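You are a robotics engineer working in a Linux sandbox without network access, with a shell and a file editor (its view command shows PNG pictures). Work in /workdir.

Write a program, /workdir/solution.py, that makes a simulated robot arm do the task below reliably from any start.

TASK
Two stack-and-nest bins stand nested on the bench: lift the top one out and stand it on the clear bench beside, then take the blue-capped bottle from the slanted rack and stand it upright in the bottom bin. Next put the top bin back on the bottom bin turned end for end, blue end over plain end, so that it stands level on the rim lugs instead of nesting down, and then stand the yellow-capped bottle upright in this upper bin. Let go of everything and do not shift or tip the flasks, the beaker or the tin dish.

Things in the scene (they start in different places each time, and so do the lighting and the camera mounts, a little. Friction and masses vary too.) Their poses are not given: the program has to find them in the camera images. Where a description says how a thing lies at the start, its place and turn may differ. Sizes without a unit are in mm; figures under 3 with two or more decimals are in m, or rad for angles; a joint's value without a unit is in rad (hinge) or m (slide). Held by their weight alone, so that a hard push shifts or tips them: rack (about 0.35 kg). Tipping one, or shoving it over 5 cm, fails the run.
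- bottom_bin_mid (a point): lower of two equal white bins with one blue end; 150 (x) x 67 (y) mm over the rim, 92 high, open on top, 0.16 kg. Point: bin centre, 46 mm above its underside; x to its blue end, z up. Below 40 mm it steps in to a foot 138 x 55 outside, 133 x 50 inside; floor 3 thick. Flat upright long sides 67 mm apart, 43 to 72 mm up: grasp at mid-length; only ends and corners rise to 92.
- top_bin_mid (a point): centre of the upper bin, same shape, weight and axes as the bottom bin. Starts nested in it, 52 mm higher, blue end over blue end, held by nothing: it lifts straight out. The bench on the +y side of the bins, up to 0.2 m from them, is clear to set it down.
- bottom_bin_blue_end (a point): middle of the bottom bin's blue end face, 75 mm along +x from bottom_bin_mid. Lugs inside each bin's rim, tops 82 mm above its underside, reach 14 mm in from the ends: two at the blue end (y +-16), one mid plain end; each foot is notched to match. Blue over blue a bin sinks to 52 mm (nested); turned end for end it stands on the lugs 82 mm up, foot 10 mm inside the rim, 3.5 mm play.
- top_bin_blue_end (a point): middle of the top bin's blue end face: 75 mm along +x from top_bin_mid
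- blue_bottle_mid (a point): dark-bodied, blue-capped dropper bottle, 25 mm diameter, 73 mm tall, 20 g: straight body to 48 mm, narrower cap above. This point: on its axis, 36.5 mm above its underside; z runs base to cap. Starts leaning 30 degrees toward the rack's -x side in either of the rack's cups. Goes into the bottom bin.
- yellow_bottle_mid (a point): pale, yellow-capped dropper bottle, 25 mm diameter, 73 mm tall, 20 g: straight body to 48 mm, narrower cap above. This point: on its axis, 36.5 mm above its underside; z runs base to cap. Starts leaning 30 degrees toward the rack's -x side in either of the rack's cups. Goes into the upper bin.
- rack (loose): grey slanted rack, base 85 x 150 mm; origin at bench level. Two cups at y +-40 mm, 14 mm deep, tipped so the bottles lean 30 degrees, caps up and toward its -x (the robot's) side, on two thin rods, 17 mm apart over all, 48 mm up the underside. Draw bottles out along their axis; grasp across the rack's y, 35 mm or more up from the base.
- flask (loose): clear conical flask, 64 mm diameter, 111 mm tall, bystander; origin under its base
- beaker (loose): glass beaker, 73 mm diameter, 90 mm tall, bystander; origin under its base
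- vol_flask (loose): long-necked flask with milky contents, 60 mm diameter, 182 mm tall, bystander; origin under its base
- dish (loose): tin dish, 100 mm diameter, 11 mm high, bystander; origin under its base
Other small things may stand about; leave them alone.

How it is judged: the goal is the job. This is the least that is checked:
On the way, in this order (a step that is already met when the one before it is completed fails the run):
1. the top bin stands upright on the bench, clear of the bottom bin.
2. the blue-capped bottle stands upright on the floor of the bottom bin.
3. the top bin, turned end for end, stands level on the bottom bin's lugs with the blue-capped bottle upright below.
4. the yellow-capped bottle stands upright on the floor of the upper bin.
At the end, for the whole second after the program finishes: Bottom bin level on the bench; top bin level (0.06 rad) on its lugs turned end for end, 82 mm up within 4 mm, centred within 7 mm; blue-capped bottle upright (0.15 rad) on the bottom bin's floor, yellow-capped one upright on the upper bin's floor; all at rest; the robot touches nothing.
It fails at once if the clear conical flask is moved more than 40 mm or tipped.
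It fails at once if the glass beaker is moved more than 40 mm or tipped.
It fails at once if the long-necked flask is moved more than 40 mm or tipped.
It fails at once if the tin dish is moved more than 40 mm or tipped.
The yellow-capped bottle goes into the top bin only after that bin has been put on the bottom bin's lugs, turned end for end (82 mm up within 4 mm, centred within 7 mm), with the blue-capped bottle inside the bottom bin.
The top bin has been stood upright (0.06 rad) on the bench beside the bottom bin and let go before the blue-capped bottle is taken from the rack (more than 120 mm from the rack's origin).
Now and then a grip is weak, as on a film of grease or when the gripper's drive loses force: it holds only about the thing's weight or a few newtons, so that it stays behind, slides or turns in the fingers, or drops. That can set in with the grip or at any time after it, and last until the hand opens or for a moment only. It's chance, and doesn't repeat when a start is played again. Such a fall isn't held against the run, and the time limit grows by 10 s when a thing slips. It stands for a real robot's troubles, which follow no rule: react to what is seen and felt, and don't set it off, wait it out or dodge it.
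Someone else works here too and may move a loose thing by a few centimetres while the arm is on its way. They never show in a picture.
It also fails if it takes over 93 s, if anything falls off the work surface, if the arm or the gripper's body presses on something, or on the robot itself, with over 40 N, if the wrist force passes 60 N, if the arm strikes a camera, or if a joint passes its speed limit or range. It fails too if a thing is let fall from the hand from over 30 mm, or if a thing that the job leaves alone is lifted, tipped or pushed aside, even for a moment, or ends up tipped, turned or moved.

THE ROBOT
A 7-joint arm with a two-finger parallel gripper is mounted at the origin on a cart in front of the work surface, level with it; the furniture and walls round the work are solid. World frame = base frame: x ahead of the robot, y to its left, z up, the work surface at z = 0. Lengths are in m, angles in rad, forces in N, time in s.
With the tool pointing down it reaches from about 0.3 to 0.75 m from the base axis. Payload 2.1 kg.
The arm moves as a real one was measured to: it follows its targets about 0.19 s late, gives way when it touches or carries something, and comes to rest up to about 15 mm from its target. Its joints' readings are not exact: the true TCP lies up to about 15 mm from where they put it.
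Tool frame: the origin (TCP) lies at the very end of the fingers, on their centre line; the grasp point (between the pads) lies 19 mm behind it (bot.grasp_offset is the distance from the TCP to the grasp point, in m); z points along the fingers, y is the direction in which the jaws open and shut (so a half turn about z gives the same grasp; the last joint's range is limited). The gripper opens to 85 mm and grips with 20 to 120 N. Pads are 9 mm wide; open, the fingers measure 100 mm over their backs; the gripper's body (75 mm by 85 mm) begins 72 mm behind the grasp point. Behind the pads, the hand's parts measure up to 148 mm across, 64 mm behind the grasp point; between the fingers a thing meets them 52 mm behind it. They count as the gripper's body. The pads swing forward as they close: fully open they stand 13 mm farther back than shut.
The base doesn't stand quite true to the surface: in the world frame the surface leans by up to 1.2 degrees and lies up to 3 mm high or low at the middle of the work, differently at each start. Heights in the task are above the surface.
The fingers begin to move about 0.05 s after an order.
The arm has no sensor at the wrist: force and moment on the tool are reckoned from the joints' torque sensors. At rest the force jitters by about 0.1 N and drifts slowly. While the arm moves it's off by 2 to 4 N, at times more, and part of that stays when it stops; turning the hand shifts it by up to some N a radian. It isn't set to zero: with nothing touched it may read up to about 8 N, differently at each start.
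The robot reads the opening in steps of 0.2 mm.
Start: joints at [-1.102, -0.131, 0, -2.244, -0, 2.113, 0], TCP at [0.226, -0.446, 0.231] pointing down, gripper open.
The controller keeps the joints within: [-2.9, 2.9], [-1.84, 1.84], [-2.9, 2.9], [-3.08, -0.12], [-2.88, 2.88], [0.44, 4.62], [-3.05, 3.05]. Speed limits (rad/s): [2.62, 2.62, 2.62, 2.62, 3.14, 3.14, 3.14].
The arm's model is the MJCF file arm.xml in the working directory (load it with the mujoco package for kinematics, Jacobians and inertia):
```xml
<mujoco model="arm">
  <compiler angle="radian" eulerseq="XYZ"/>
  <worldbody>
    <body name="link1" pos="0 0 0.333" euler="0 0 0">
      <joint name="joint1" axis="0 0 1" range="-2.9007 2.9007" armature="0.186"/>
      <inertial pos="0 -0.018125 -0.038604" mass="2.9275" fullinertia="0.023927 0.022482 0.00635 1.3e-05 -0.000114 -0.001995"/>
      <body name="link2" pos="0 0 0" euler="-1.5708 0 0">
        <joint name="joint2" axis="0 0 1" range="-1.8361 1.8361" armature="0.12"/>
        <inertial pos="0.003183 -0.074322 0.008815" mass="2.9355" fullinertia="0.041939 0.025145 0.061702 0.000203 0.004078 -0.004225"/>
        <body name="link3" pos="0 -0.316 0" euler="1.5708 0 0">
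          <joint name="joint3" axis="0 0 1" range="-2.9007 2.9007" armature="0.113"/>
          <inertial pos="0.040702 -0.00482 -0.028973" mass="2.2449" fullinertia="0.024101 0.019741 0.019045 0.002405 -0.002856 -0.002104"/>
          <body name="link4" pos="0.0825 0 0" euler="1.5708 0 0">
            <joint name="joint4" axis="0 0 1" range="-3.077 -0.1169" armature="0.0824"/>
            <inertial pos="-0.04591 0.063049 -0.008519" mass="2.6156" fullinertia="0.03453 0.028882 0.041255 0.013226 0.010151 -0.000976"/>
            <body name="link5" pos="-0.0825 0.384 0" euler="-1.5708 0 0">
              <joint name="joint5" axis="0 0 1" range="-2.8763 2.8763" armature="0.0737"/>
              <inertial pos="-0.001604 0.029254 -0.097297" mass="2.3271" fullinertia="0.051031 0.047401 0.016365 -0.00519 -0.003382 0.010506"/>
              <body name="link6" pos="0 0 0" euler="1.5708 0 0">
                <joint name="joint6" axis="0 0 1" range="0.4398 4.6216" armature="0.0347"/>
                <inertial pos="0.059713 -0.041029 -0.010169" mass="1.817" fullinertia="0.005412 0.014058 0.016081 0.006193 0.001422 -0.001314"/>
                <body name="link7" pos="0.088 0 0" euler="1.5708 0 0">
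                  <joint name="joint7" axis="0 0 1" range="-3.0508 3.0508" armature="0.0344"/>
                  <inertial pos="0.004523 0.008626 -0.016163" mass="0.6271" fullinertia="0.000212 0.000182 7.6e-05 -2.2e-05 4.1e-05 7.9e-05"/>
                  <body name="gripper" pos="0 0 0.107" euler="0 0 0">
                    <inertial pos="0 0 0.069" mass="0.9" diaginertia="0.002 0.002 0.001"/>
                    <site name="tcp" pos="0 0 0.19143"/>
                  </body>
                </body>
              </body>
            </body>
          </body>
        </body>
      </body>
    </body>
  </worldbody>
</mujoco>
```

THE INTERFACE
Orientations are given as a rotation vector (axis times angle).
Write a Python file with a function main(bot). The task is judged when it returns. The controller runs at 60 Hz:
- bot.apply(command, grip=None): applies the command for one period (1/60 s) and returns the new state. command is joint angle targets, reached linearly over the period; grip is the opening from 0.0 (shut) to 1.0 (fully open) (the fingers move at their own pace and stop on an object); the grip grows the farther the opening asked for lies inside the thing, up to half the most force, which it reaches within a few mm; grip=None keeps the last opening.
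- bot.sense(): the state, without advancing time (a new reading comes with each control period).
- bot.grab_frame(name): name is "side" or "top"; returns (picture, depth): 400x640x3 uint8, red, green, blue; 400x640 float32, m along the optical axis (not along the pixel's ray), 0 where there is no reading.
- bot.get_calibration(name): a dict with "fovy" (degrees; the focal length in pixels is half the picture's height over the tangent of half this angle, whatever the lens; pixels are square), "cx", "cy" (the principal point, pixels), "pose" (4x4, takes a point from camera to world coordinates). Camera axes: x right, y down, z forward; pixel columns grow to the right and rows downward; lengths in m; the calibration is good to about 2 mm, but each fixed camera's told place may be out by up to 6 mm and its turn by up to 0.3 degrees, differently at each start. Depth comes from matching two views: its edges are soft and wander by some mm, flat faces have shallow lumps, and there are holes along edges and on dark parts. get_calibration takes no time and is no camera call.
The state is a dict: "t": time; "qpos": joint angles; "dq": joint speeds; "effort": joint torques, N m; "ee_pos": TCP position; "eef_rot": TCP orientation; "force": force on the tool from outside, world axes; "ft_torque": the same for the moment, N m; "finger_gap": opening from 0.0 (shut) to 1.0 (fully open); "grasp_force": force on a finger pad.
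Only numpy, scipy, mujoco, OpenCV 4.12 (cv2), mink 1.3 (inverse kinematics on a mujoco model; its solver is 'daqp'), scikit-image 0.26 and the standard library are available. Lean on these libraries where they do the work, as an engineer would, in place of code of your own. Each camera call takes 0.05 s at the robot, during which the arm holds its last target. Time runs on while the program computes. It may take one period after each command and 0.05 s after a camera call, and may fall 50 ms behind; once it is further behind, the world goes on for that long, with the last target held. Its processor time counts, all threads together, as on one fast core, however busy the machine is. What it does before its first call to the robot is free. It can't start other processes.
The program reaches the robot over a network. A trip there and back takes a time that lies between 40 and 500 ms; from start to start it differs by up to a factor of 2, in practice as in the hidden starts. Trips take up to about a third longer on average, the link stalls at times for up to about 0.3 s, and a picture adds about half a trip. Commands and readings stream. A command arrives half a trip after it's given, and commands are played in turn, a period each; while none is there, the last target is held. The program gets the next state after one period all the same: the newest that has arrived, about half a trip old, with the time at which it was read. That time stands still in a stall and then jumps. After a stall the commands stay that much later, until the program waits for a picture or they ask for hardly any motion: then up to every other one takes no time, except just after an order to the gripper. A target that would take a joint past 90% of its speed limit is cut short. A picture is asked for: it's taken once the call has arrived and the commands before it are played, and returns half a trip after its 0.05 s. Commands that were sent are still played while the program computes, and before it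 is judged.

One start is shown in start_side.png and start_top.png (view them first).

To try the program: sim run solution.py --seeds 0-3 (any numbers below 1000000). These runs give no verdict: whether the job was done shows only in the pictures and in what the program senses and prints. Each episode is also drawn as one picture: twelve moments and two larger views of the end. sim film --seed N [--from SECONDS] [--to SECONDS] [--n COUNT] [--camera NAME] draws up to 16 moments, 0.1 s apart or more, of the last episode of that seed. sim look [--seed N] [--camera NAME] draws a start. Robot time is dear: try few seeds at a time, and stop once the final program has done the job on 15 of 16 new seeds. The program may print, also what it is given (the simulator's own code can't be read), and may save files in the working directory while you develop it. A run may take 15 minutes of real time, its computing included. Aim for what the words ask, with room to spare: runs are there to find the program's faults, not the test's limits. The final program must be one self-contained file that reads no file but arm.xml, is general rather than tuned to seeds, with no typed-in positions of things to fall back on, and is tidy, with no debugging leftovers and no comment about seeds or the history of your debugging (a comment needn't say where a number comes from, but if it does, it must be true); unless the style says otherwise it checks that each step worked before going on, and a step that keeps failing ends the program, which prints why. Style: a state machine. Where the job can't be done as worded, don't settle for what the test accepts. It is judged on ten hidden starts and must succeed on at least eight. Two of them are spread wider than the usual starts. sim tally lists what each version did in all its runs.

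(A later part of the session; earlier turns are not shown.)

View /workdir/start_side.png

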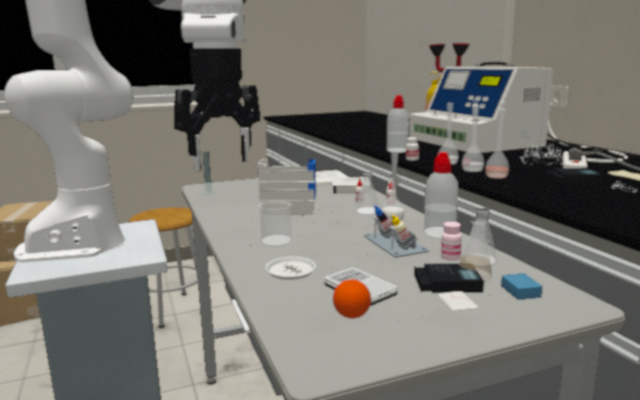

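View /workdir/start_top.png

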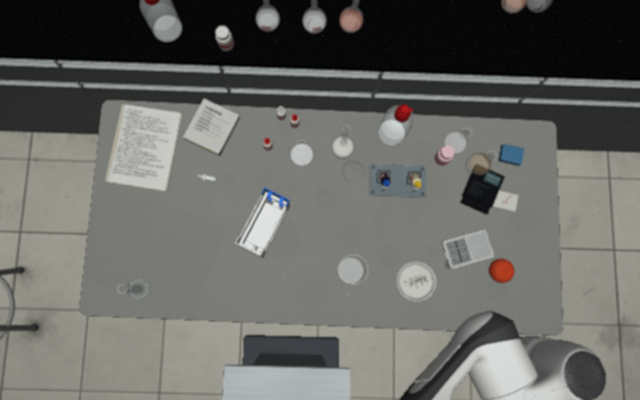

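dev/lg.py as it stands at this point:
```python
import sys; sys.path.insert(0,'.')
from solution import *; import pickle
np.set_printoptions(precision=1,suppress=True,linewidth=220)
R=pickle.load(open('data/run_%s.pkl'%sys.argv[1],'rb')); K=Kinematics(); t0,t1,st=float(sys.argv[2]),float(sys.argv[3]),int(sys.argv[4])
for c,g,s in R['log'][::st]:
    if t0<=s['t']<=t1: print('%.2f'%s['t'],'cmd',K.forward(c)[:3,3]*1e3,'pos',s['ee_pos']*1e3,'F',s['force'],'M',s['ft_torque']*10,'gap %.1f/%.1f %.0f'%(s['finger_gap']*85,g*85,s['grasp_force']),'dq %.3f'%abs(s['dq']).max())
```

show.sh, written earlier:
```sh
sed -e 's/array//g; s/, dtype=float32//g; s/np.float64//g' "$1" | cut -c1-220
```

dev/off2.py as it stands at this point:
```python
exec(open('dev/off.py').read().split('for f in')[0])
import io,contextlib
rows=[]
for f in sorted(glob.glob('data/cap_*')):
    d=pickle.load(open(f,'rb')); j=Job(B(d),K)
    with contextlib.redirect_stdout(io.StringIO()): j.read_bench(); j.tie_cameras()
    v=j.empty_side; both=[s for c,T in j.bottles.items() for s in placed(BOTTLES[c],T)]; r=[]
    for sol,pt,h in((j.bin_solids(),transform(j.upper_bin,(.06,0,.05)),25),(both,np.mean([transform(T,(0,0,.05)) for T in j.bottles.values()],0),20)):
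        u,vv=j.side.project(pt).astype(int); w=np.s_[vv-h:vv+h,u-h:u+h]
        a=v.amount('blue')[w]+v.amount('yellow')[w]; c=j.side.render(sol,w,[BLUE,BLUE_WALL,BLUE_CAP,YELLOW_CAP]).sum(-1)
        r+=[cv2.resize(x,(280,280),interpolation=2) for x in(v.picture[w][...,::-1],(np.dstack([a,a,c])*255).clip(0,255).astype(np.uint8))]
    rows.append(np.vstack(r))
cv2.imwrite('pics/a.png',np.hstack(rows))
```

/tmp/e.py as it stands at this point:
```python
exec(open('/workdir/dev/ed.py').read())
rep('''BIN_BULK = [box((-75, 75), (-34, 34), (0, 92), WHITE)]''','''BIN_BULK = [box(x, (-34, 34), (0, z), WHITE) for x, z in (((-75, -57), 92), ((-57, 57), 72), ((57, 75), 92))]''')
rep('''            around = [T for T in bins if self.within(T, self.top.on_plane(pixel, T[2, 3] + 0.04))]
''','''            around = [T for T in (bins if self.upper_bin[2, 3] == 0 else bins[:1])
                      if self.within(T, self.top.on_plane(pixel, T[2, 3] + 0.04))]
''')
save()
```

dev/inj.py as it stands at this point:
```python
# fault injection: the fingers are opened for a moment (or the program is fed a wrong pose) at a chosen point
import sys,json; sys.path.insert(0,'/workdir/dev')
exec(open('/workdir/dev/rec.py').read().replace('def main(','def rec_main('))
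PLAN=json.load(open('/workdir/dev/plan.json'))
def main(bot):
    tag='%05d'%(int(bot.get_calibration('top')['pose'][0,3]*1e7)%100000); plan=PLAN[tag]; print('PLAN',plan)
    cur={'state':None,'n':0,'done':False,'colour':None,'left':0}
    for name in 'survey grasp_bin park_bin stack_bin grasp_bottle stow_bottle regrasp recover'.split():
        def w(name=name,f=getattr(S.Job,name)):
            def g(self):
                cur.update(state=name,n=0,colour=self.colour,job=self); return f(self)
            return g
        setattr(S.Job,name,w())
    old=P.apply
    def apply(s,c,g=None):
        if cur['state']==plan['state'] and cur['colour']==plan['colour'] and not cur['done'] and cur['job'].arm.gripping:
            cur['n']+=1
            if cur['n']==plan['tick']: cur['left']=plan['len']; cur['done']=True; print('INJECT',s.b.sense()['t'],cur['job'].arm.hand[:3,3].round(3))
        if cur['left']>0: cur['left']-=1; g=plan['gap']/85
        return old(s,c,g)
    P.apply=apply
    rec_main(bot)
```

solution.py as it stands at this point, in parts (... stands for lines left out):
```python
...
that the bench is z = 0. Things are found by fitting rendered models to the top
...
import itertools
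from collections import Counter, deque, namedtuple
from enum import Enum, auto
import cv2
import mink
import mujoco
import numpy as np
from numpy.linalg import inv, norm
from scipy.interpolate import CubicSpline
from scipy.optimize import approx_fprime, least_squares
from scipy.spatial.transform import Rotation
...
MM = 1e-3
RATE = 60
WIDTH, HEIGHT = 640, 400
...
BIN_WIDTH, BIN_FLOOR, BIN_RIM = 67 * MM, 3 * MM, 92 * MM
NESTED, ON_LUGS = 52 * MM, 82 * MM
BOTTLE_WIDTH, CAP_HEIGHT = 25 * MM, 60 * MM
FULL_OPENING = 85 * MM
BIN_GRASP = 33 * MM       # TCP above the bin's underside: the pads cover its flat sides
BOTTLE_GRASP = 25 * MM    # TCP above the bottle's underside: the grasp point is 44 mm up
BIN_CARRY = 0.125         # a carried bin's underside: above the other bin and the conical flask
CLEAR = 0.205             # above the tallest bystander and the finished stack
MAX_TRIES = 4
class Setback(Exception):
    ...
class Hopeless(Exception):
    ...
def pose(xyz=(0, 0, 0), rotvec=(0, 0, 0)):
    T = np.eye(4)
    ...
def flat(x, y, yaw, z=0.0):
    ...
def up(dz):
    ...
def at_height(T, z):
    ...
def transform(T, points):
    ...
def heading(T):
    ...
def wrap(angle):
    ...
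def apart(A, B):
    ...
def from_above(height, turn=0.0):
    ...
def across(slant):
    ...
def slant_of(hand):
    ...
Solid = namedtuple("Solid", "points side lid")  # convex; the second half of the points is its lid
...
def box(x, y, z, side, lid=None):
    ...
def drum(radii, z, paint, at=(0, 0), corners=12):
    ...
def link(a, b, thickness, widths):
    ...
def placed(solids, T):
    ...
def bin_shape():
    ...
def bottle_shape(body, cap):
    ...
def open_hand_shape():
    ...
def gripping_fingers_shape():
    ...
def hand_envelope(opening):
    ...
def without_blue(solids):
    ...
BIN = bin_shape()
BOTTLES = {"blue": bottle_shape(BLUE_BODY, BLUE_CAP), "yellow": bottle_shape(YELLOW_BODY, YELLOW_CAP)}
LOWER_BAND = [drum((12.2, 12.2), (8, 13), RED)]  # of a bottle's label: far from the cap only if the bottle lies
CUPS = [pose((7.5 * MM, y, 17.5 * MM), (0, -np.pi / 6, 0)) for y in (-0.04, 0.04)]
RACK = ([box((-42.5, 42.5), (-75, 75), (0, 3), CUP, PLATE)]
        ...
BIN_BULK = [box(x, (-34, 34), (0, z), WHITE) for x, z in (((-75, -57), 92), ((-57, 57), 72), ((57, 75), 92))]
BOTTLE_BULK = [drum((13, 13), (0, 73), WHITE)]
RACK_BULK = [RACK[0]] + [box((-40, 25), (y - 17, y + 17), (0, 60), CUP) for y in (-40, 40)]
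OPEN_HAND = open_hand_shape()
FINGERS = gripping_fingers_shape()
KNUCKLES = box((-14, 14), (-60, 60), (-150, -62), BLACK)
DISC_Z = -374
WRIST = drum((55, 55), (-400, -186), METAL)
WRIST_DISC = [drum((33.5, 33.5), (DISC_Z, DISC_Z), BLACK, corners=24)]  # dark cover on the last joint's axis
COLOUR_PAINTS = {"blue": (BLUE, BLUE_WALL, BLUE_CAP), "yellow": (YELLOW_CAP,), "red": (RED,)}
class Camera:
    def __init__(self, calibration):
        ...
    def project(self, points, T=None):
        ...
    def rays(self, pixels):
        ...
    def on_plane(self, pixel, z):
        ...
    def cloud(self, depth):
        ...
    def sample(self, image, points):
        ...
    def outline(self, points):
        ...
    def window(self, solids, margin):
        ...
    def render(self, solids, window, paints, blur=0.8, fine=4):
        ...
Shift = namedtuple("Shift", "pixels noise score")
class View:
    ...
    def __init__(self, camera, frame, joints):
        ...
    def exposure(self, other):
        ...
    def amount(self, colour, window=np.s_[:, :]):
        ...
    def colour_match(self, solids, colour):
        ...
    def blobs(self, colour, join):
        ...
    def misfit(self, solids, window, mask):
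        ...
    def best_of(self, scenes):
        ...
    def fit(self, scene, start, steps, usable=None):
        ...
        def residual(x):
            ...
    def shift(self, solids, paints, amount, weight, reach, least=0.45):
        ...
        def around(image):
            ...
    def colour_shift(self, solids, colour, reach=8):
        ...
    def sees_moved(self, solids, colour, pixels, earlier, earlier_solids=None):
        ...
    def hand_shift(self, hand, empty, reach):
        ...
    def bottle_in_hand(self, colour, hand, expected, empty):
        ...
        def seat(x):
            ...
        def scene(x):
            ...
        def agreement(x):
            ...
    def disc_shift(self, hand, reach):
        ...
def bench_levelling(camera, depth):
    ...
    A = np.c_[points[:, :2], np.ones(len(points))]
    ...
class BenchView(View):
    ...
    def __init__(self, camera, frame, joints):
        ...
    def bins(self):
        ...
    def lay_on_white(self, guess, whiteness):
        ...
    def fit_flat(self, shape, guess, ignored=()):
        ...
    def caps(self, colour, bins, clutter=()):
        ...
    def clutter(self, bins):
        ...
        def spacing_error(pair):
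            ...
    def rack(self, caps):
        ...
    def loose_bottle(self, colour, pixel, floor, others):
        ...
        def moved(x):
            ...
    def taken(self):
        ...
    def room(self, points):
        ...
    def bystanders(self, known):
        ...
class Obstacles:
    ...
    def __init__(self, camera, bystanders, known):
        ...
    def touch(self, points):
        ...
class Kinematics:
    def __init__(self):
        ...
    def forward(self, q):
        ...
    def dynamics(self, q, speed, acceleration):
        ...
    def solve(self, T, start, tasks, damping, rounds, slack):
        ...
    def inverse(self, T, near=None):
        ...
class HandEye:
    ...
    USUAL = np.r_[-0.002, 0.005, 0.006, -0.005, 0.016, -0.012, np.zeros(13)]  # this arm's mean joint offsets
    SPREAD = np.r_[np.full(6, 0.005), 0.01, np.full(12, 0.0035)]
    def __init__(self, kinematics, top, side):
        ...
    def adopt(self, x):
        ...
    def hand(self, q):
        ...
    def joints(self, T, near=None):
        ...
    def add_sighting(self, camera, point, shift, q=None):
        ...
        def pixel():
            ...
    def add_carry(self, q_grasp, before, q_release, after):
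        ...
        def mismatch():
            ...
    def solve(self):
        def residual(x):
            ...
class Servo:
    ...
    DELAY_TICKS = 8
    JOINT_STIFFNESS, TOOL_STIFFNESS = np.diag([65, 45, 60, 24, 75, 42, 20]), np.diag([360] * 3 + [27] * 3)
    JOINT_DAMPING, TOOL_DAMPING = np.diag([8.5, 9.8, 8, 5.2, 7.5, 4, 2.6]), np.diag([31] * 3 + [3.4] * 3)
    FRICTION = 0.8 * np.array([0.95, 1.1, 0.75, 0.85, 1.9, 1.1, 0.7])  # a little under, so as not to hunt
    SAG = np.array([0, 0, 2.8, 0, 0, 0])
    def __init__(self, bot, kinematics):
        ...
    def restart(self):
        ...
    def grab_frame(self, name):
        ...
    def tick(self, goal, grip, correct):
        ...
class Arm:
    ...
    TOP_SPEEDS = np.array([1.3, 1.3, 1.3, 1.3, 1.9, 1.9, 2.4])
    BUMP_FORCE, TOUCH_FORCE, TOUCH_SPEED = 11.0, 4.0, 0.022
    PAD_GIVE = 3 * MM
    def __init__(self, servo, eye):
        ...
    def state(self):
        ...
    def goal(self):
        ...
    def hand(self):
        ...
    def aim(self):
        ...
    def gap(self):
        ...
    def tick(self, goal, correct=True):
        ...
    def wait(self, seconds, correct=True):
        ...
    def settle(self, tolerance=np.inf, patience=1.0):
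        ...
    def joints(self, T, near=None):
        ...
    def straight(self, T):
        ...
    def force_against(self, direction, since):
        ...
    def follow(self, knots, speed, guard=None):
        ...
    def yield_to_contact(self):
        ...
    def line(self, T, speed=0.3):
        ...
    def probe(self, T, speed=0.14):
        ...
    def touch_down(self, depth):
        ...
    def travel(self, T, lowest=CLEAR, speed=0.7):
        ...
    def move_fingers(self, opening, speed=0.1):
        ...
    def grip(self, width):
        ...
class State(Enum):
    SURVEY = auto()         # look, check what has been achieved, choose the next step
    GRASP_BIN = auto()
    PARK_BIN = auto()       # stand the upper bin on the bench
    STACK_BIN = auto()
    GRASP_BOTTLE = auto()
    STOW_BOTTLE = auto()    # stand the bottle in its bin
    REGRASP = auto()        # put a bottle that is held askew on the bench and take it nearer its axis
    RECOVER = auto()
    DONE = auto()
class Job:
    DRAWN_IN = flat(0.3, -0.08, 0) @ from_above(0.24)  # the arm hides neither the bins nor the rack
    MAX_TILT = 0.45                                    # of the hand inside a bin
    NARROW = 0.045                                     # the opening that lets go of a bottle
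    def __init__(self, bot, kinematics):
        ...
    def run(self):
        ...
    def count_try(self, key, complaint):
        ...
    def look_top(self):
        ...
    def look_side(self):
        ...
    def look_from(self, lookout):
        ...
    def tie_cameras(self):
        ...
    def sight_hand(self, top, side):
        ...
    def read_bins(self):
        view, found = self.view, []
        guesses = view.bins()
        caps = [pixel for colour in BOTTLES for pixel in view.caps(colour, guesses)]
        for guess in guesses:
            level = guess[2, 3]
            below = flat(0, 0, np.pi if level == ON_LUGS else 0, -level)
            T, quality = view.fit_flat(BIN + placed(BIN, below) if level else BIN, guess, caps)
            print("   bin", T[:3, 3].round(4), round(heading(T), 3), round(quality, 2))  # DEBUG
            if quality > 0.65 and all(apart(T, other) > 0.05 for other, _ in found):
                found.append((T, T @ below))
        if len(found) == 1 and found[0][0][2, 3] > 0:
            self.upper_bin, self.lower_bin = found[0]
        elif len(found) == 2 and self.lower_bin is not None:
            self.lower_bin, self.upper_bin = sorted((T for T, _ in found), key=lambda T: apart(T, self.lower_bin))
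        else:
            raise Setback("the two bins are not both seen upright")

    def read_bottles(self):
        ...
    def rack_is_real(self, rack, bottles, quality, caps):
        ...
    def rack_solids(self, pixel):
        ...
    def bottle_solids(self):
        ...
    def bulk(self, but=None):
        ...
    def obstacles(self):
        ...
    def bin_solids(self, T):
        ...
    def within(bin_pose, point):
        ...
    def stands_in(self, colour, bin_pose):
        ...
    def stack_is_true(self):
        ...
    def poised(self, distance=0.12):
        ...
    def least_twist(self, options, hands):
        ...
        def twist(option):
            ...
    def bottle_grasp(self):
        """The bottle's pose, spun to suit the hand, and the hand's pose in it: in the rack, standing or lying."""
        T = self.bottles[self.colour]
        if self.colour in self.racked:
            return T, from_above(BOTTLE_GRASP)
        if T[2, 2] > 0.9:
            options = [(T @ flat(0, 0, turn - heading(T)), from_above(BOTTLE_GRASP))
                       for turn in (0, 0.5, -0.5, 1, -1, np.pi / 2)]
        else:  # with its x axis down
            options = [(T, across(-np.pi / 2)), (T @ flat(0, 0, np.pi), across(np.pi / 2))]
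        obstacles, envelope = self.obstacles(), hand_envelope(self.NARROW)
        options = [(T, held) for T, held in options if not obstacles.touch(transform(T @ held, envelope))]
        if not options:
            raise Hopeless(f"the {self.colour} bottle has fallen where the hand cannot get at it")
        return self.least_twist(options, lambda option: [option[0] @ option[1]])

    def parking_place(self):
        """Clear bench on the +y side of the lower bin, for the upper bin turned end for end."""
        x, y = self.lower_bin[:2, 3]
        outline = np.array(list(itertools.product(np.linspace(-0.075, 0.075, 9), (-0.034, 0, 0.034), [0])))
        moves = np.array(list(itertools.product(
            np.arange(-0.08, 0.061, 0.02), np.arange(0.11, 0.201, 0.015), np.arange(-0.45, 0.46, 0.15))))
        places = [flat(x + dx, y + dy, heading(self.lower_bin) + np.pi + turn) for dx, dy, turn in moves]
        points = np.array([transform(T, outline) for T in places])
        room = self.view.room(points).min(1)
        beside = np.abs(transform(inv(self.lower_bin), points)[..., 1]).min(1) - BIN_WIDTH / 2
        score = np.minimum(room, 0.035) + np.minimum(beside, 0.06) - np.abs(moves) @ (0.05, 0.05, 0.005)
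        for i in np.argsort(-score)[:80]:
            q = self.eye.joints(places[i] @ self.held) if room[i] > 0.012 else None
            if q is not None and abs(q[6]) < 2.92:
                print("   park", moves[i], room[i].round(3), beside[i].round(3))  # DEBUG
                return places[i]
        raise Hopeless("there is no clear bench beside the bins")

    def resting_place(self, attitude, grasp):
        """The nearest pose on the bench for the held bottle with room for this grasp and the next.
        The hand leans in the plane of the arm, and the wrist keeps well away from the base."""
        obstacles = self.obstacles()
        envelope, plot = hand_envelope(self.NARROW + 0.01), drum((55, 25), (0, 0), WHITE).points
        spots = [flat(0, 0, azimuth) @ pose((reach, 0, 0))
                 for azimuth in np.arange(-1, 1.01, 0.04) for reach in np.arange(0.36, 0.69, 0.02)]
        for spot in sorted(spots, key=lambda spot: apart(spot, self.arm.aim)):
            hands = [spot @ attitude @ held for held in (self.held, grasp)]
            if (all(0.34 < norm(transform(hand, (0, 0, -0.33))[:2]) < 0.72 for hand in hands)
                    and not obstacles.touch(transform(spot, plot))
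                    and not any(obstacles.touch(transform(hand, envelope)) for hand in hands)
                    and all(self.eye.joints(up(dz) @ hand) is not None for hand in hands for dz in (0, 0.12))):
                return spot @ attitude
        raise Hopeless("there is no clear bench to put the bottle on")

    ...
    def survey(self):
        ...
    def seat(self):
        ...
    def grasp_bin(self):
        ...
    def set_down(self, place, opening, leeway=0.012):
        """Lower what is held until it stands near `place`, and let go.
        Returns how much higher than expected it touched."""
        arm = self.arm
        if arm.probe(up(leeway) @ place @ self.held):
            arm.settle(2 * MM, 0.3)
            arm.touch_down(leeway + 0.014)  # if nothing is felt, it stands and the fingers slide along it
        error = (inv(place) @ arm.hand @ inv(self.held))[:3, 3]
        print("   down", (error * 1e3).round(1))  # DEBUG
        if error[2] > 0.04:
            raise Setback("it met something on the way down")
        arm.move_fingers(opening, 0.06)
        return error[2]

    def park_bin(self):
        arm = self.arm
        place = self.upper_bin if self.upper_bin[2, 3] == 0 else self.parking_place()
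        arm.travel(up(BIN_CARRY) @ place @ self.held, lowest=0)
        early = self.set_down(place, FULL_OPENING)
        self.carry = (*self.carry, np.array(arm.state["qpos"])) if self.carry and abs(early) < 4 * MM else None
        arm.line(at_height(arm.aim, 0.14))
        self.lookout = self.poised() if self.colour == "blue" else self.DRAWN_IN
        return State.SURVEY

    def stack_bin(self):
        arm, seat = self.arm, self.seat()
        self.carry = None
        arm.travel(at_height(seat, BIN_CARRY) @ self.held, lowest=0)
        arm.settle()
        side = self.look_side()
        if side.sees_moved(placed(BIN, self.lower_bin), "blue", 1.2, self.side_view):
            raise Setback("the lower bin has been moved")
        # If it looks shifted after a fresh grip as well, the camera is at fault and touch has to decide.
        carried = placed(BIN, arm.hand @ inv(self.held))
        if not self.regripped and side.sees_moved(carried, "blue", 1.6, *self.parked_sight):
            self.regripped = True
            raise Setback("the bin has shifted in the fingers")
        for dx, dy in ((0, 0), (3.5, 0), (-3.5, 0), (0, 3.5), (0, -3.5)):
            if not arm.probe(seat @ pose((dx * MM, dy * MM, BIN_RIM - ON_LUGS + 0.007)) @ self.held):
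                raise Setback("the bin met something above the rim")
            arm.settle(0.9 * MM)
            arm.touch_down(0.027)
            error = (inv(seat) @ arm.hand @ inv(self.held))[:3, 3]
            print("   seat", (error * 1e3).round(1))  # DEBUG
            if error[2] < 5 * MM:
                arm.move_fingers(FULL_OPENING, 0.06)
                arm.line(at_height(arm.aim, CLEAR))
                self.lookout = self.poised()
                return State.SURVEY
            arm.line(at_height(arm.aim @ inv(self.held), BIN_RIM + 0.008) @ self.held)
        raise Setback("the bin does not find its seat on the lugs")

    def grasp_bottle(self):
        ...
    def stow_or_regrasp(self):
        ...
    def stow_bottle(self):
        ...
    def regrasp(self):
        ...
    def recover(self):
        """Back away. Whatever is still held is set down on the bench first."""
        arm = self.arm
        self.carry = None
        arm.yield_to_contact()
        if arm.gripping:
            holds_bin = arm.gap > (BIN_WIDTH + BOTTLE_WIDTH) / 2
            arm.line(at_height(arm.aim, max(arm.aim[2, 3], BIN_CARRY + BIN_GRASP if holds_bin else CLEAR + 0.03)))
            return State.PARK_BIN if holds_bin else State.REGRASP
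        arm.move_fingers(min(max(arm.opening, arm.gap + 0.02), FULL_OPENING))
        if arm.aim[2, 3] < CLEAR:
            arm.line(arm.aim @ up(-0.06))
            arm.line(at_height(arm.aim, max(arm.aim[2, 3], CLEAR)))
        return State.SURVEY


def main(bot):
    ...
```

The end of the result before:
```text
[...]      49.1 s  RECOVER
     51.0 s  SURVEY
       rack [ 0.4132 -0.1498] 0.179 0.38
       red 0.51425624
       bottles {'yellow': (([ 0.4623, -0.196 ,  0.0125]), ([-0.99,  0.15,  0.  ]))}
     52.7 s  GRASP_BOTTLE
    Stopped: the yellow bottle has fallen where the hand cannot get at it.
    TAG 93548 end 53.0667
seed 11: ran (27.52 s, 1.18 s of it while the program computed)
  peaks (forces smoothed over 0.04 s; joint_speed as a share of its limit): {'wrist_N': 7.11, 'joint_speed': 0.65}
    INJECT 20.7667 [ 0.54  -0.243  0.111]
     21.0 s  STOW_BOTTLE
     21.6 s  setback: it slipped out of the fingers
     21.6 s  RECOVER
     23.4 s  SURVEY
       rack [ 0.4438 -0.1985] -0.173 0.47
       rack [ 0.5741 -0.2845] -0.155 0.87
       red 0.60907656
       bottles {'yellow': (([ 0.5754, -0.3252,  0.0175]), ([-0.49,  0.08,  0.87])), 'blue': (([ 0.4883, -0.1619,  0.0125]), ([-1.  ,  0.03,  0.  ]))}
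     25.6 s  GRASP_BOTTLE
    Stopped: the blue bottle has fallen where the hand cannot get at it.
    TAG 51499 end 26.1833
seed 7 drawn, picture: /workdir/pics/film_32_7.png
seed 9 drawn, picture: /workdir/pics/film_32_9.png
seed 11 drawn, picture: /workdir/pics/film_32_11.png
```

```bash
cd /workdir && python - <<'EOF'
exec(open('dev/rp.py').read())
import io,contextlib
o=[]
for tag,col in (('93548','yellow'),('51499','blue')):
  R=load(tag); F=R['fr']
  with contextlib.redirect_stdout(io.StringIO()):
    j=Job(B(R),Kinematics()); j.read_bins(); j.read_bottles(); j.bystanders=j.view.bystanders(j.bulk())
    n,s,f=[x for x in F if x[0]=='top'][-1]; j.view=BenchView(j.top,f,s['qpos']); j.colour=col; j.read_bins(); j.read_bottles()
  O=j.obstacles(); P=transform(j.bottles[col]@across(-np.pi/2),hand_envelope(.045)); h=O.camera.sample(O.heights,P*(1,1,0)); bad=(h>0)&(h>P[:,2]); print(P[bad][:,2].round(3))
  im=cv2.resize(np.hstack([f[0][...,::-1],np.dstack([(O.heights*1200).astype(np.uint8)]*3)]),None,fx=5,fy=5,interpolation=2)
  for p,b in zip(j.top.project(P*(1,1,0)),bad): cv2.circle(im,(int((p[0]+640.5)*5),int((p[1]+.5)*5)),2,(0,0,255) if b else (0,255,0),-1)
  o.append(np.hstack([im[180*5:290*5,300*5:450*5],im[180*5:290*5,940*5:1090*5]]))
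cv2.imwrite('pics/a.png',np.vstack(o))
EOF
sim film --seed 7 --from 29 --to 53 --n 16 --camera side
```

View /workdir/pics/a.png

View /workdir/pics/part_6_7.png

```text
[0.084 0.064 0.044 0.024 0.004 0.084 0.064 0.044 0.024 0.004 0.087 0.114 0.139 0.087 0.114 0.139 0.087 0.114 0.139 0.087 0.114 0.139 0.087 0.114 0.139 0.087 0.114 0.139 0.087 0.114 0.139 0.095 0.095
 0.124 0.124 0.154 0.154 0.184 0.184 0.095 0.124 0.154 0.184 0.184 0.095 0.124 0.154 0.184]
[0.095 0.124 0.154 0.184 0.095 0.124 0.154 0.184 0.095 0.124 0.154 0.184]
picture: /workdir/pics/part_6_7.png
```

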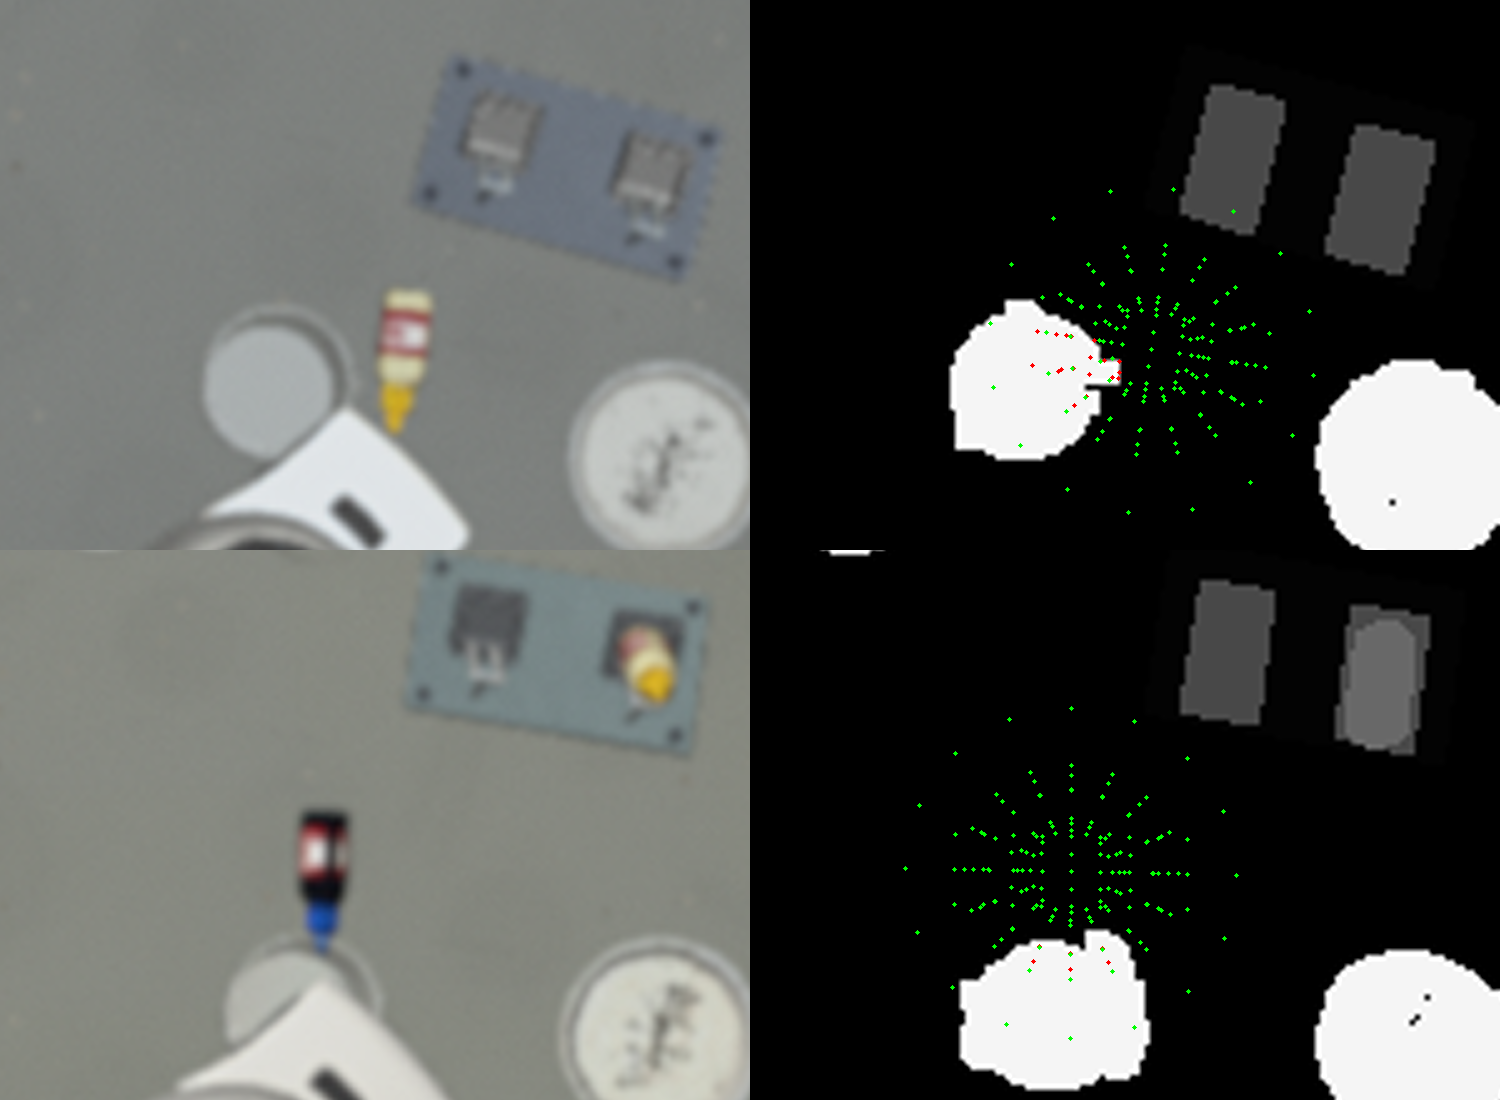

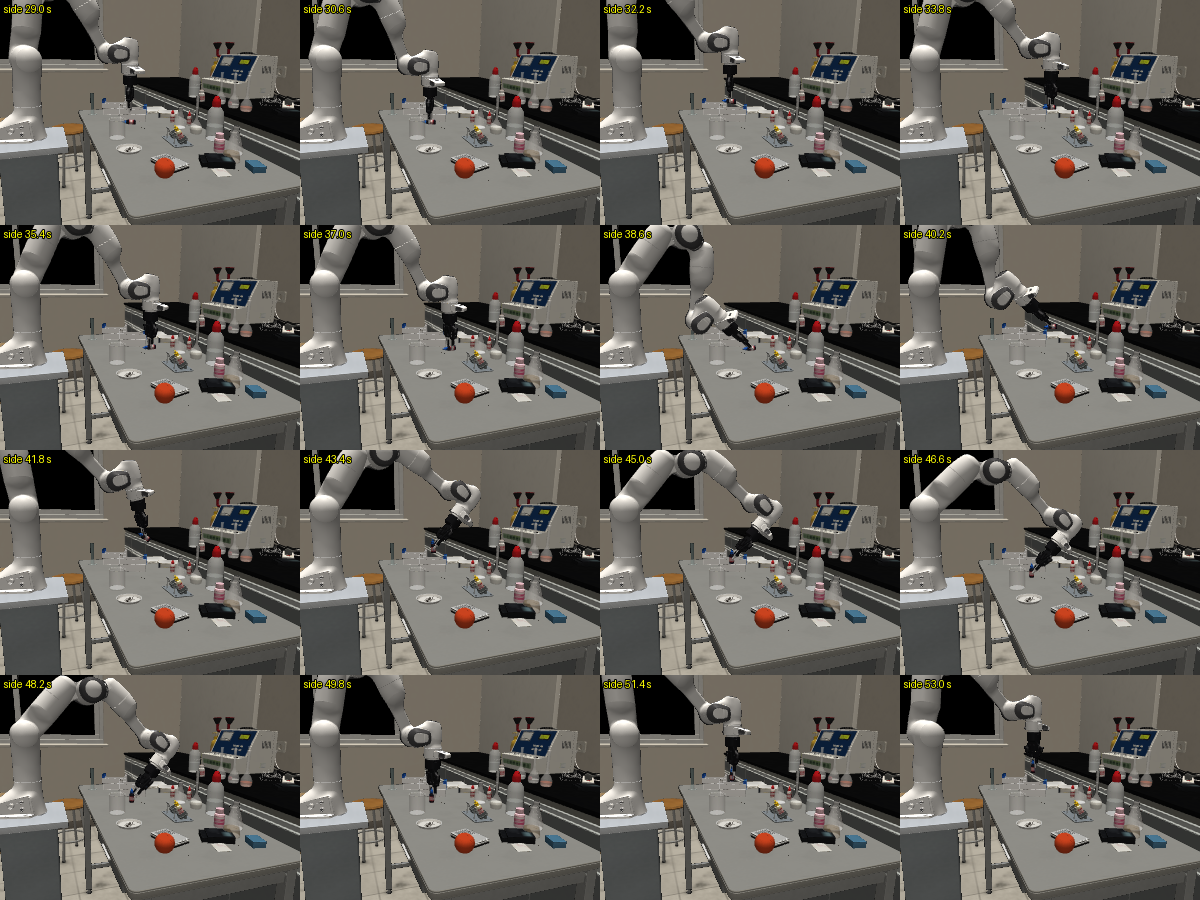

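```bash
cd /workdir && cat > /tmp/e.py <<'EOF'
exec(open('/workdir/dev/ed.py').read())
between('''        if T[2, 2] > 0.9:
            options = [(T @ flat(0, 0, turn - heading''','    def parking_place','''        if T[2, 2] > 0.9:
            choices = [[(T @ flat(0, 0, turn - heading(T)), from_above(BOTTLE_GRASP))
                        for turn in np.linspace(-1.5, 1.5, 7)]]
        else:  # it lies with its x axis down: from straight above if there is room, else leaning along it
            choices = [[(T, across(-slant)), (T @ flat(0, 0, np.pi), across(slant))] for slant in (1.57, 1.95, 1.2)]
        obstacles, envelope = self.obstacles(), hand_envelope(self.NARROW)
        for options in choices:
            free = [(T, held) for T, held in options if not obstacles.touch(transform(T @ held, envelope))]
            if free:
                return self.least_twist(free, lambda option: [option[0] @ option[1]])
        raise Hopeless(f"the {self.colour} bottle has fallen where the hand cannot get at it")

''')
save()
EOF
python /tmp/e.py; cat > dev/inj2.py <<'EOF'
# nudge stand-in: the program's belief of a thing is displaced right after a survey, as if the thing had been moved since
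import sys,json; sys.path.insert(0,'/workdir/dev')
exec(open('/workdir/dev/inj.py').read().replace('def main(','def inj_main('))
EOF
cat > dev/plan.json <<'EOF'
{"93548":{"state":"stack_bin","colour":"yellow","tick":150,"len":22,"gap":72},
 "51499":{"state":"grasp_bottle","colour":"blue","tick":50,"len":30,"gap":32},
 "35901":{"state":"stack_bin","colour":"yellow","tick":40,"len":4,"gap":70}}
EOF
rm dev/inj2.py; sim run dev/inj.py --seeds 8,9,11 > out.txt 2>&1; sh dev/show.sh out.txt | grep -v -e sight -e "cal " -e settle | awk '/^seed/{p=0;print} /INJECT/{p=1} /peaks/{print} p' | grep -v -e "rack \[" -e "bottles {"
```

```text
seed 8: ran (54.26 s, 1.47 s of it while the program computed)
  peaks (forces smoothed over 0.04 s; joint_speed as a share of its limit): {'wrist_N': 7.23, 'joint_speed': 0.63}
    INJECT 37.8 [0.531 0.144 0.156]
     38.4 s  setback: it slipped out of the fingers
     38.4 s  RECOVER
     40.2 s  SURVEY
       bin [0.533  0.1235 0.082 ] -2.952 0.41
     42.1 s  setback: the two bins are not both seen upright
     42.1 s  RECOVER
     42.6 s  SURVEY
       bin [0.5333 0.1237 0.082 ] -2.948 0.41
     44.5 s  setback: the two bins are not both seen upright
     44.5 s  RECOVER
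     45.0 s  SURVEY
       bin [0.5329 0.1234 0.082 ] -2.957 0.41
     47.4 s  setback: the two bins are not both seen upright
     47.4 s  RECOVER
     48.0 s  SURVEY
       bin [0.5332 0.1237 0.082 ] -2.947 0.41
     49.9 s  setback: the two bins are not both seen upright
     49.9 s  RECOVER
     50.4 s  SURVEY
       bin [0.533  0.1236 0.082 ] -2.951 0.41
     52.8 s  setback: the two bins are not both seen upright
    Stopped: SURVEY keeps failing: the two bins are not both seen upright.
    TAG 35901 end 52.8417
seed 9: ran (61.39 s, 1.18 s of it while the program computed)
  peaks (forces smoothed over 0.04 s; joint_speed as a share of its limit): {'wrist_N': 30.57, 'joint_speed': 0.66}
    INJECT 39.0417 [0.486 0.136 0.131]
       seat [-2.  -0.3 20.4]
       seat [ 0.4  0.4 20.2]
       seat [-4.9  1.  20.2]
       seat [-4.4  2.6 19.9]
       seat [-4.1  0.2 20. ]
     50.0 s  setback: the bin does not find its seat on the lugs
     50.0 s  RECOVER
     50.8 s  PARK_BIN
       down [  1.2   2.  112.7]
     52.4 s  setback: it met something on the way down
     52.4 s  RECOVER
     53.1 s  PARK_BIN
       down [ -0.9   0.4 112.8]
     54.2 s  setback: it met something on the way down
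     54.2 s  RECOVER
     54.9 s  PARK_BIN
       down [ -0.7  -0.1 112.8]
     56.0 s  setback: it met something on the way down
     56.0 s  RECOVER
     56.8 s  PARK_BIN
       down [ -2.3  -0.7 111.5]
     58.1 s  setback: it met something on the way down
     58.1 s  RECOVER
     58.8 s  PARK_BIN
       down [ -1.3  -0.7 112.7]
     60.0 s  setback: it met something on the way down
    Stopped: PARK_BIN keeps failing: it met something on the way down.
    TAG 93548 end 59.9583
seed 11: ran (33.71 s, 1.37 s of it while the program computed)
  peaks (forces smoothed over 0.04 s; joint_speed as a share of its limit): {'wrist_N': 7.23, 'joint_speed': 0.65}
    INJECT 20.7917 [ 0.54  -0.244  0.112]
     21.0 s  STOW_BOTTLE
     21.6 s  setback: it slipped out of the fingers
     21.6 s  RECOVER
     23.4 s  SURVEY
       bin [0.4593 0.1529 0.    ] -0.247 0.94
       bin [0.4595 0.3069 0.    ] 2.896 0.93
       red 0.6090683
     25.6 s  GRASP_BOTTLE
       moved [1.77 0.12] [1.73 0.1 ]
       grip 20.5 60.3
     32.3 s  REGRASP
    Stopped: there is no clear bench to put the bottle on.
    TAG 51499 end 32.3167
seed 8 drawn, picture: /workdir/pics/film_35_8.png
seed 9 drawn, picture: /workdir/pics/film_35_9.png
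seed 11 drawn, picture: /workdir/pics/film_35_11.png
```

```bash
cd /workdir && sim film --seed 9 --from 38.8 --to 60 --n 12 --camera side; python dev/lg.py 93548 38.9 41 6; python - <<'EOF'
exec(open('dev/rp.py').read())
o=[]
R=load('35901')
for n,w in (('top',np.s_[150:280,180:330]),('side',np.s_[110:240,220:370])):
  T=[x for x in R['fr'] if x[0]==n]; o.append(cv2.resize(T[-1][2][0][w][...,::-1],None,fx=5,fy=5,interpolation=2))
cv2.imwrite('pics/a.png',np.hstack(o))
EOF
```

View /workdir/pics/a.png

View /workdir/pics/part_7_9.png

```text
picture: /workdir/pics/part_7_9.png
38.92 cmd [488.3 129.3 145.4] pos [487.2 132.  135.4] F [-2.4  2.6 -3.8] M [-1.  -1.9 -1.9] gap 64.7/0.0 67 dq 0.013
39.02 cmd [488.5 129.2 145.2] pos [487.5 132.  136.1] F [-2.2  2.9 -4. ] M [-1.1 -2.1 -2.1] gap 64.7/0.0 67 dq 0.010
39.12 cmd [488.7 129.1 145. ] pos [487.6 132.1 136.5] F [-2.1  2.7 -4.1] M [-1.1 -2.  -2.2] gap 64.7/72.0 67 dq 0.006
39.23 cmd [488.9 128.9 144.7] pos [487.8 132.1 136.9] F [-2.   2.6 -2.3] M [-1.1 -2.3 -1.9] gap 71.9/72.0 0 dq 0.022
39.33 cmd [490.1 129.  142.8] pos [488.3 132.2 138.2] F [-1.7  2.2 -2.6] M [-1.4 -2.8 -1.7] gap 72.1/72.0 0 dq 0.025
39.42 cmd [491. 129. 141.] pos [488.6 132.3 139.1] F [-2.1  2.5 -2.5] M [-1.2 -2.7 -1.9] gap 72.1/0.0 0 dq 0.010
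39.52 cmd [491.  128.7 135.3] pos [488.7 132.3 139.2] F [-2.2  2.7 -2. ] M [-0.2 -1.9 -1.9] gap 70.5/0.0 0 dq 0.009
39.62 cmd [491.  130.3 145.2] pos [489.8 132.4 141.3] F [-1.9  2.  -2.9] M [-0.9 -4.3 -1.6] gap 63.3/0.0 69 dq 0.023
39.72 cmd [490.9 130.4 145.8] pos [489.4 132.2 140.4] F [-1.1  2.5 -2.6] M [-0.4 -3.7 -1.7] gap 63.3/0.0 70 dq 0.007
39.83 cmd [491.1 130.6 145. ] pos [489.4 132.2 140.4] F [-2.   2.3 -3.5] M [-1.  -1.3 -1.9] gap 63.3/0.0 70 dq 0.001
39.92 cmd [491.5 130.9 140.1] pos [489.4 132.2 140.4] F [-2.   2.3 -3.3] M [-0.9 -1.5 -1.6] gap 63.3/0.0 69 dq 0.001
40.02 cmd [491.1 130.9 139.3] pos [489.4 132.2 140.4] F [-2.2  2.3 -2.4] M [-1.1 -0.9 -1.9] gap 63.3/0.0 69 dq 0.001
40.12 cmd [491.2 131.  140. ] pos [489.4 132.2 140.3] F [-2.2  2.3 -1.6] M [-1.1 -0.8 -1.7] gap 63.3/0.0 70 dq 0.001
40.23 cmd [488.6 129.1 140.3] pos [489.3 132.2 140.3] F [-2.2  2.3 -1.6] M [-1.2 -1.  -1.8] gap 63.3/0.0 70 dq 0.001
40.33 cmd [483.8 124.5 142.5] pos [489.3 132.2 140.3] F [-2.2  2.3 -1.4] M [-1.  -0.8 -1.8] gap 63.3/0.0 70 dq 0.002
40.42 cmd [483.  123.7 142.4] pos [489.3 132.1 140.3] F [-1.4  3.2 -0.5] M [ 1.5 -2.4 -1.7] gap 63.3/0.0 70 dq 0.029
40.52 cmd [483.7 126.1 142.5] pos [488.8 131.7 140.3] F [-1.1  3.2 -0.4] M [ 0.8 -2.6 -2.2] gap 63.3/0.0 70 dq 0.045
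40.62 cmd [485.8 127.7 141.5] pos [487.8 130.7 140.3] F [-0.5  3.4 -0.6] M [ 0.3 -1.8 -2.6] gap 63.3/0.0 70 dq 0.022
40.72 cmd [486.  127.8 141.5] pos [487.6 130.6 140.3] F [-0.6  3.3 -0.8] M [-0.8 -1.9 -2.8] gap 63.3/0.0 70 dq 0.002
40.83 cmd [484.6 126.4 138.5] pos [487.6 130.6 140.3] F [-0.6  3.3 -0.6] M [-0.7 -1.9 -2.7] gap 63.3/0.0 70 dq 0.001
40.92 cmd [483.9 126.1 137.6] pos [487.6 130.6 140.3] F [-0.5  3.2 -0.6] M [-0.5 -2.  -2.7] gap 63.3/0.0 70 dq 0.001
```

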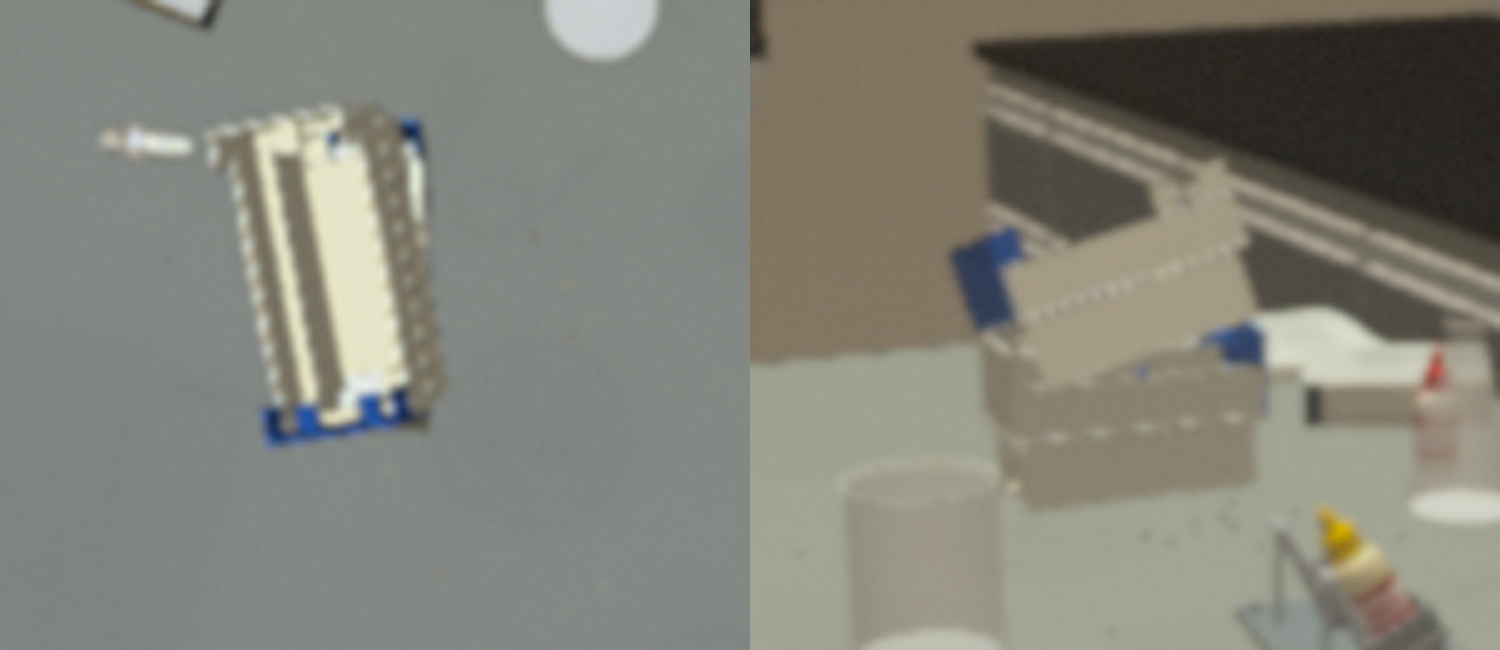

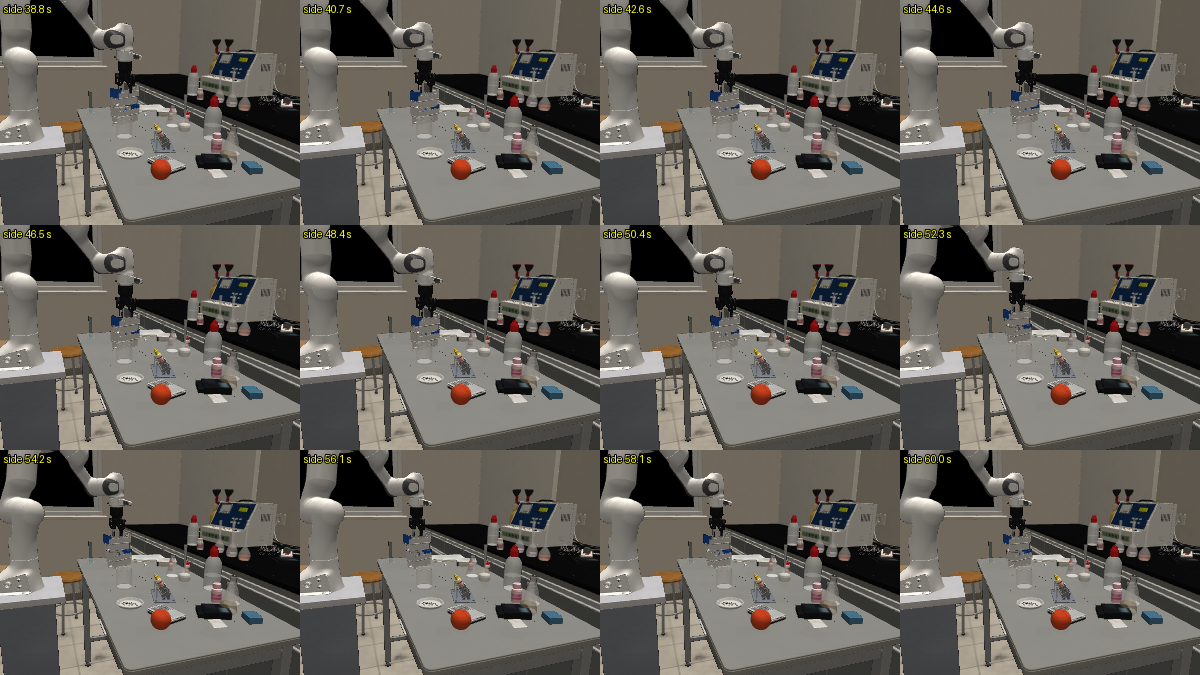

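```bash
cd /workdir && cat > /tmp/e.py <<'EOF'
exec(open('/workdir/dev/ed.py').read())
rep("(0, 0, -0.33))[:2]) < 0.72","(0, 0, -0.33))[:2]) < 0.76")
rep('''            if quality > 0.65 and all(''','''            on_the_other = level > 0 and self.lower_bin is not None and apart(T, self.lower_bin) < 0.04
            if quality > (0.3 if on_the_other else 0.65) and all(''')
rep('''all(apart(T, other) > 0.05 for other, _ in found):
''','''all(apart(T, other) > 0.05 for other, _ in found):
''')
rep('''            if error[2] < 5 * MM:
''','''            # Touching high, it is on the rim, unless it has slid down in the fingers.
            if error[2] < 5 * MM or not self.look_side().sees_moved(placed(BIN, seat), "blue", 2.0, *self.parked_sight):
''')
rep('''            arm.line(at_height(arm.aim @ inv(self.held), BIN_RIM + 0.008) @ self.held)
''','''            if error[2] > 0.014:
                break
            arm.line(at_height(arm.aim @ inv(self.held), BIN_RIM + 0.008) @ self.held)
''')
rep("arm.travel(up(BIN_CARRY) @ place @ self.held, lowest=0)","arm.travel(at_height(place @ self.held, arm.aim[2, 3]), lowest=0)")
rep("if error[2] > 0.04:","if error[2] > 0.05:")
rep('''            arm.line(at_height(arm.aim, max(arm.aim[2, 3], BIN_CARRY + BIN_GRASP if holds_bin else CLEAR + 0.03)))
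''','''            arm.line(at_height(arm.aim, max(arm.aim[2, 3], CLEAR)))
''')
save()
EOF
python /tmp/e.py; sim run dev/inj.py --seeds 8,9,11 > out.txt 2>&1; sh dev/show.sh out.txt | grep -v -e sight -e "cal " -e settle | awk '/^seed/{p=0;print} /INJECT/{p=1} /peaks/{print} p' | grep -v -e "rack \[" -e "bottles {"
```

```text
seed 8: ran (85.96 s, 2.63 s of it while the program computed)
  peaks (forces smoothed over 0.04 s; joint_speed as a share of its limit): {'wrist_N': 14.38, 'joint_speed': 0.63}
    INJECT 37.4833 [0.53  0.144 0.155]
       moved [0.24 0.66] None
     38.2 s  setback: the lower bin has been moved
     38.2 s  RECOVER
     38.3 s  setback: it slipped out of the fingers
     38.3 s  RECOVER
     40.0 s  SURVEY
       bin [0.531  0.1192 0.082 ] -2.87 0.42
       red 0.0
       moved [0.22 0.38] None
     42.1 s  GRASP_BIN
       moved None [1.68 6.93]
       grip 65.2 65.4
     47.3 s  STACK_BIN
       moved None [-0.84  0.07]
       moved [0.27 0.39] [1.23 7.12]
     48.1 s  setback: the bin has shifted in the fingers
     48.1 s  RECOVER
     49.0 s  PARK_BIN
       park [-0.06  0.14 -0.  ] 0.039 0.078
       down [-3.2  0.7 17.9]
     54.4 s  SURVEY
       bin [0.544  0.1151 0.    ] 0.108 0.95
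       bin [0.4886 0.2434 0.    ] -3.067 0.91
       red 0.0
     56.6 s  GRASP_BIN
       moved [0.36 0.51] [0.24 0.5 ]
       grip 64.5 69.4
     62.6 s  STACK_BIN
       moved [0.28 0.61] [0.28 0.6 ]
       seat [ 0.3 -0.   0.6]
     67.9 s  SURVEY
       bin [0.5438 0.1152 0.082 ] -3.033 0.93
       moved [0.4  0.55] [0.33 0.4 ]
     69.9 s  GRASP_BOTTLE
       moved [0.5  0.32] [ 0.49 -0.12]
       grip 20.9 59.3
     75.3 s  STOW_BOTTLE
       moved [0.33 0.4 ] [0.34 0.42]
       inhand [ 1.92 -0.01 -1.91] 0.8
       down [-0.3 -0.4 -1.8]
     81.8 s  SURVEY
       bin [0.5438 0.1152 0.082 ] -3.034 0.91
       red 0.0
       moved [0.4  0.55] [0.35 0.41]
    Done: both bottles stand in the restacked bins.
    TAG 35901 end 84.4667
seed 9: ran (59.09 s, 1.78 s of it while the program computed)
  peaks (forces smoothed over 0.04 s; joint_speed as a share of its limit): {'wrist_N': 10.47, 'joint_speed': 0.66}
    INJECT 39.1083 [0.485 0.136 0.13 ]
       seat [-2.1  0.1 20.5]
       moved [-0.23  0.06] [-0.02  0.03]
     41.4 s  SURVEY
       bin [0.4875 0.1355 0.082 ] -2.663 0.93
       moved [-0.25  0.03] [-0.07 -0.04]
     43.8 s  GRASP_BOTTLE
       moved [ 0.16 -0.93] [ 0.15 -0.93]
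       grip 21.2 58.8
     48.2 s  STOW_BOTTLE
       moved [-0.07 -0.04] [-0.07 -0.05]
       inhand [ 0.48  0.06 -3.46] 0.78
       down [0.5 0.5 0.5]
     55.2 s  SURVEY
       bin [0.4875 0.1354 0.082 ] -2.661 0.92
       red 0.0
       moved [-0.25  0.03] [-0.1  -0.06]
    Done: both bottles stand in the restacked bins.
    TAG 93548 end 57.575
seed 11: ran (33.81 s, 1.33 s of it while the program computed)
  peaks (forces smoothed over 0.04 s; joint_speed as a share of its limit): {'wrist_N': 7.14, 'joint_speed': 0.65}
    INJECT 20.7917 [ 0.54  -0.244  0.112]
     21.0 s  STOW_BOTTLE
     21.6 s  setback: it slipped out of the fingers
     21.6 s  RECOVER
     23.4 s  SURVEY
       bin [0.4592 0.1529 0.    ] -0.247 0.94
       bin [0.4595 0.307  0.    ] 2.895 0.93
       bin [ 0.3564 -0.1636  0.082 ] 0.262 0.0
       red 0.56010836
     25.6 s  GRASP_BOTTLE
       moved [1.28 0.27] [1.31 0.27]
       grip 20.4 59.9
     32.4 s  REGRASP
    Stopped: there is no clear bench to put the bottle on.
    TAG 51499 end 32.4167
seed 8 drawn, picture: /workdir/pics/film_38_8.png
seed 9 drawn, picture: /workdir/pics/film_38_9.png
seed 11 drawn, picture: /workdir/pics/film_38_11.png
```

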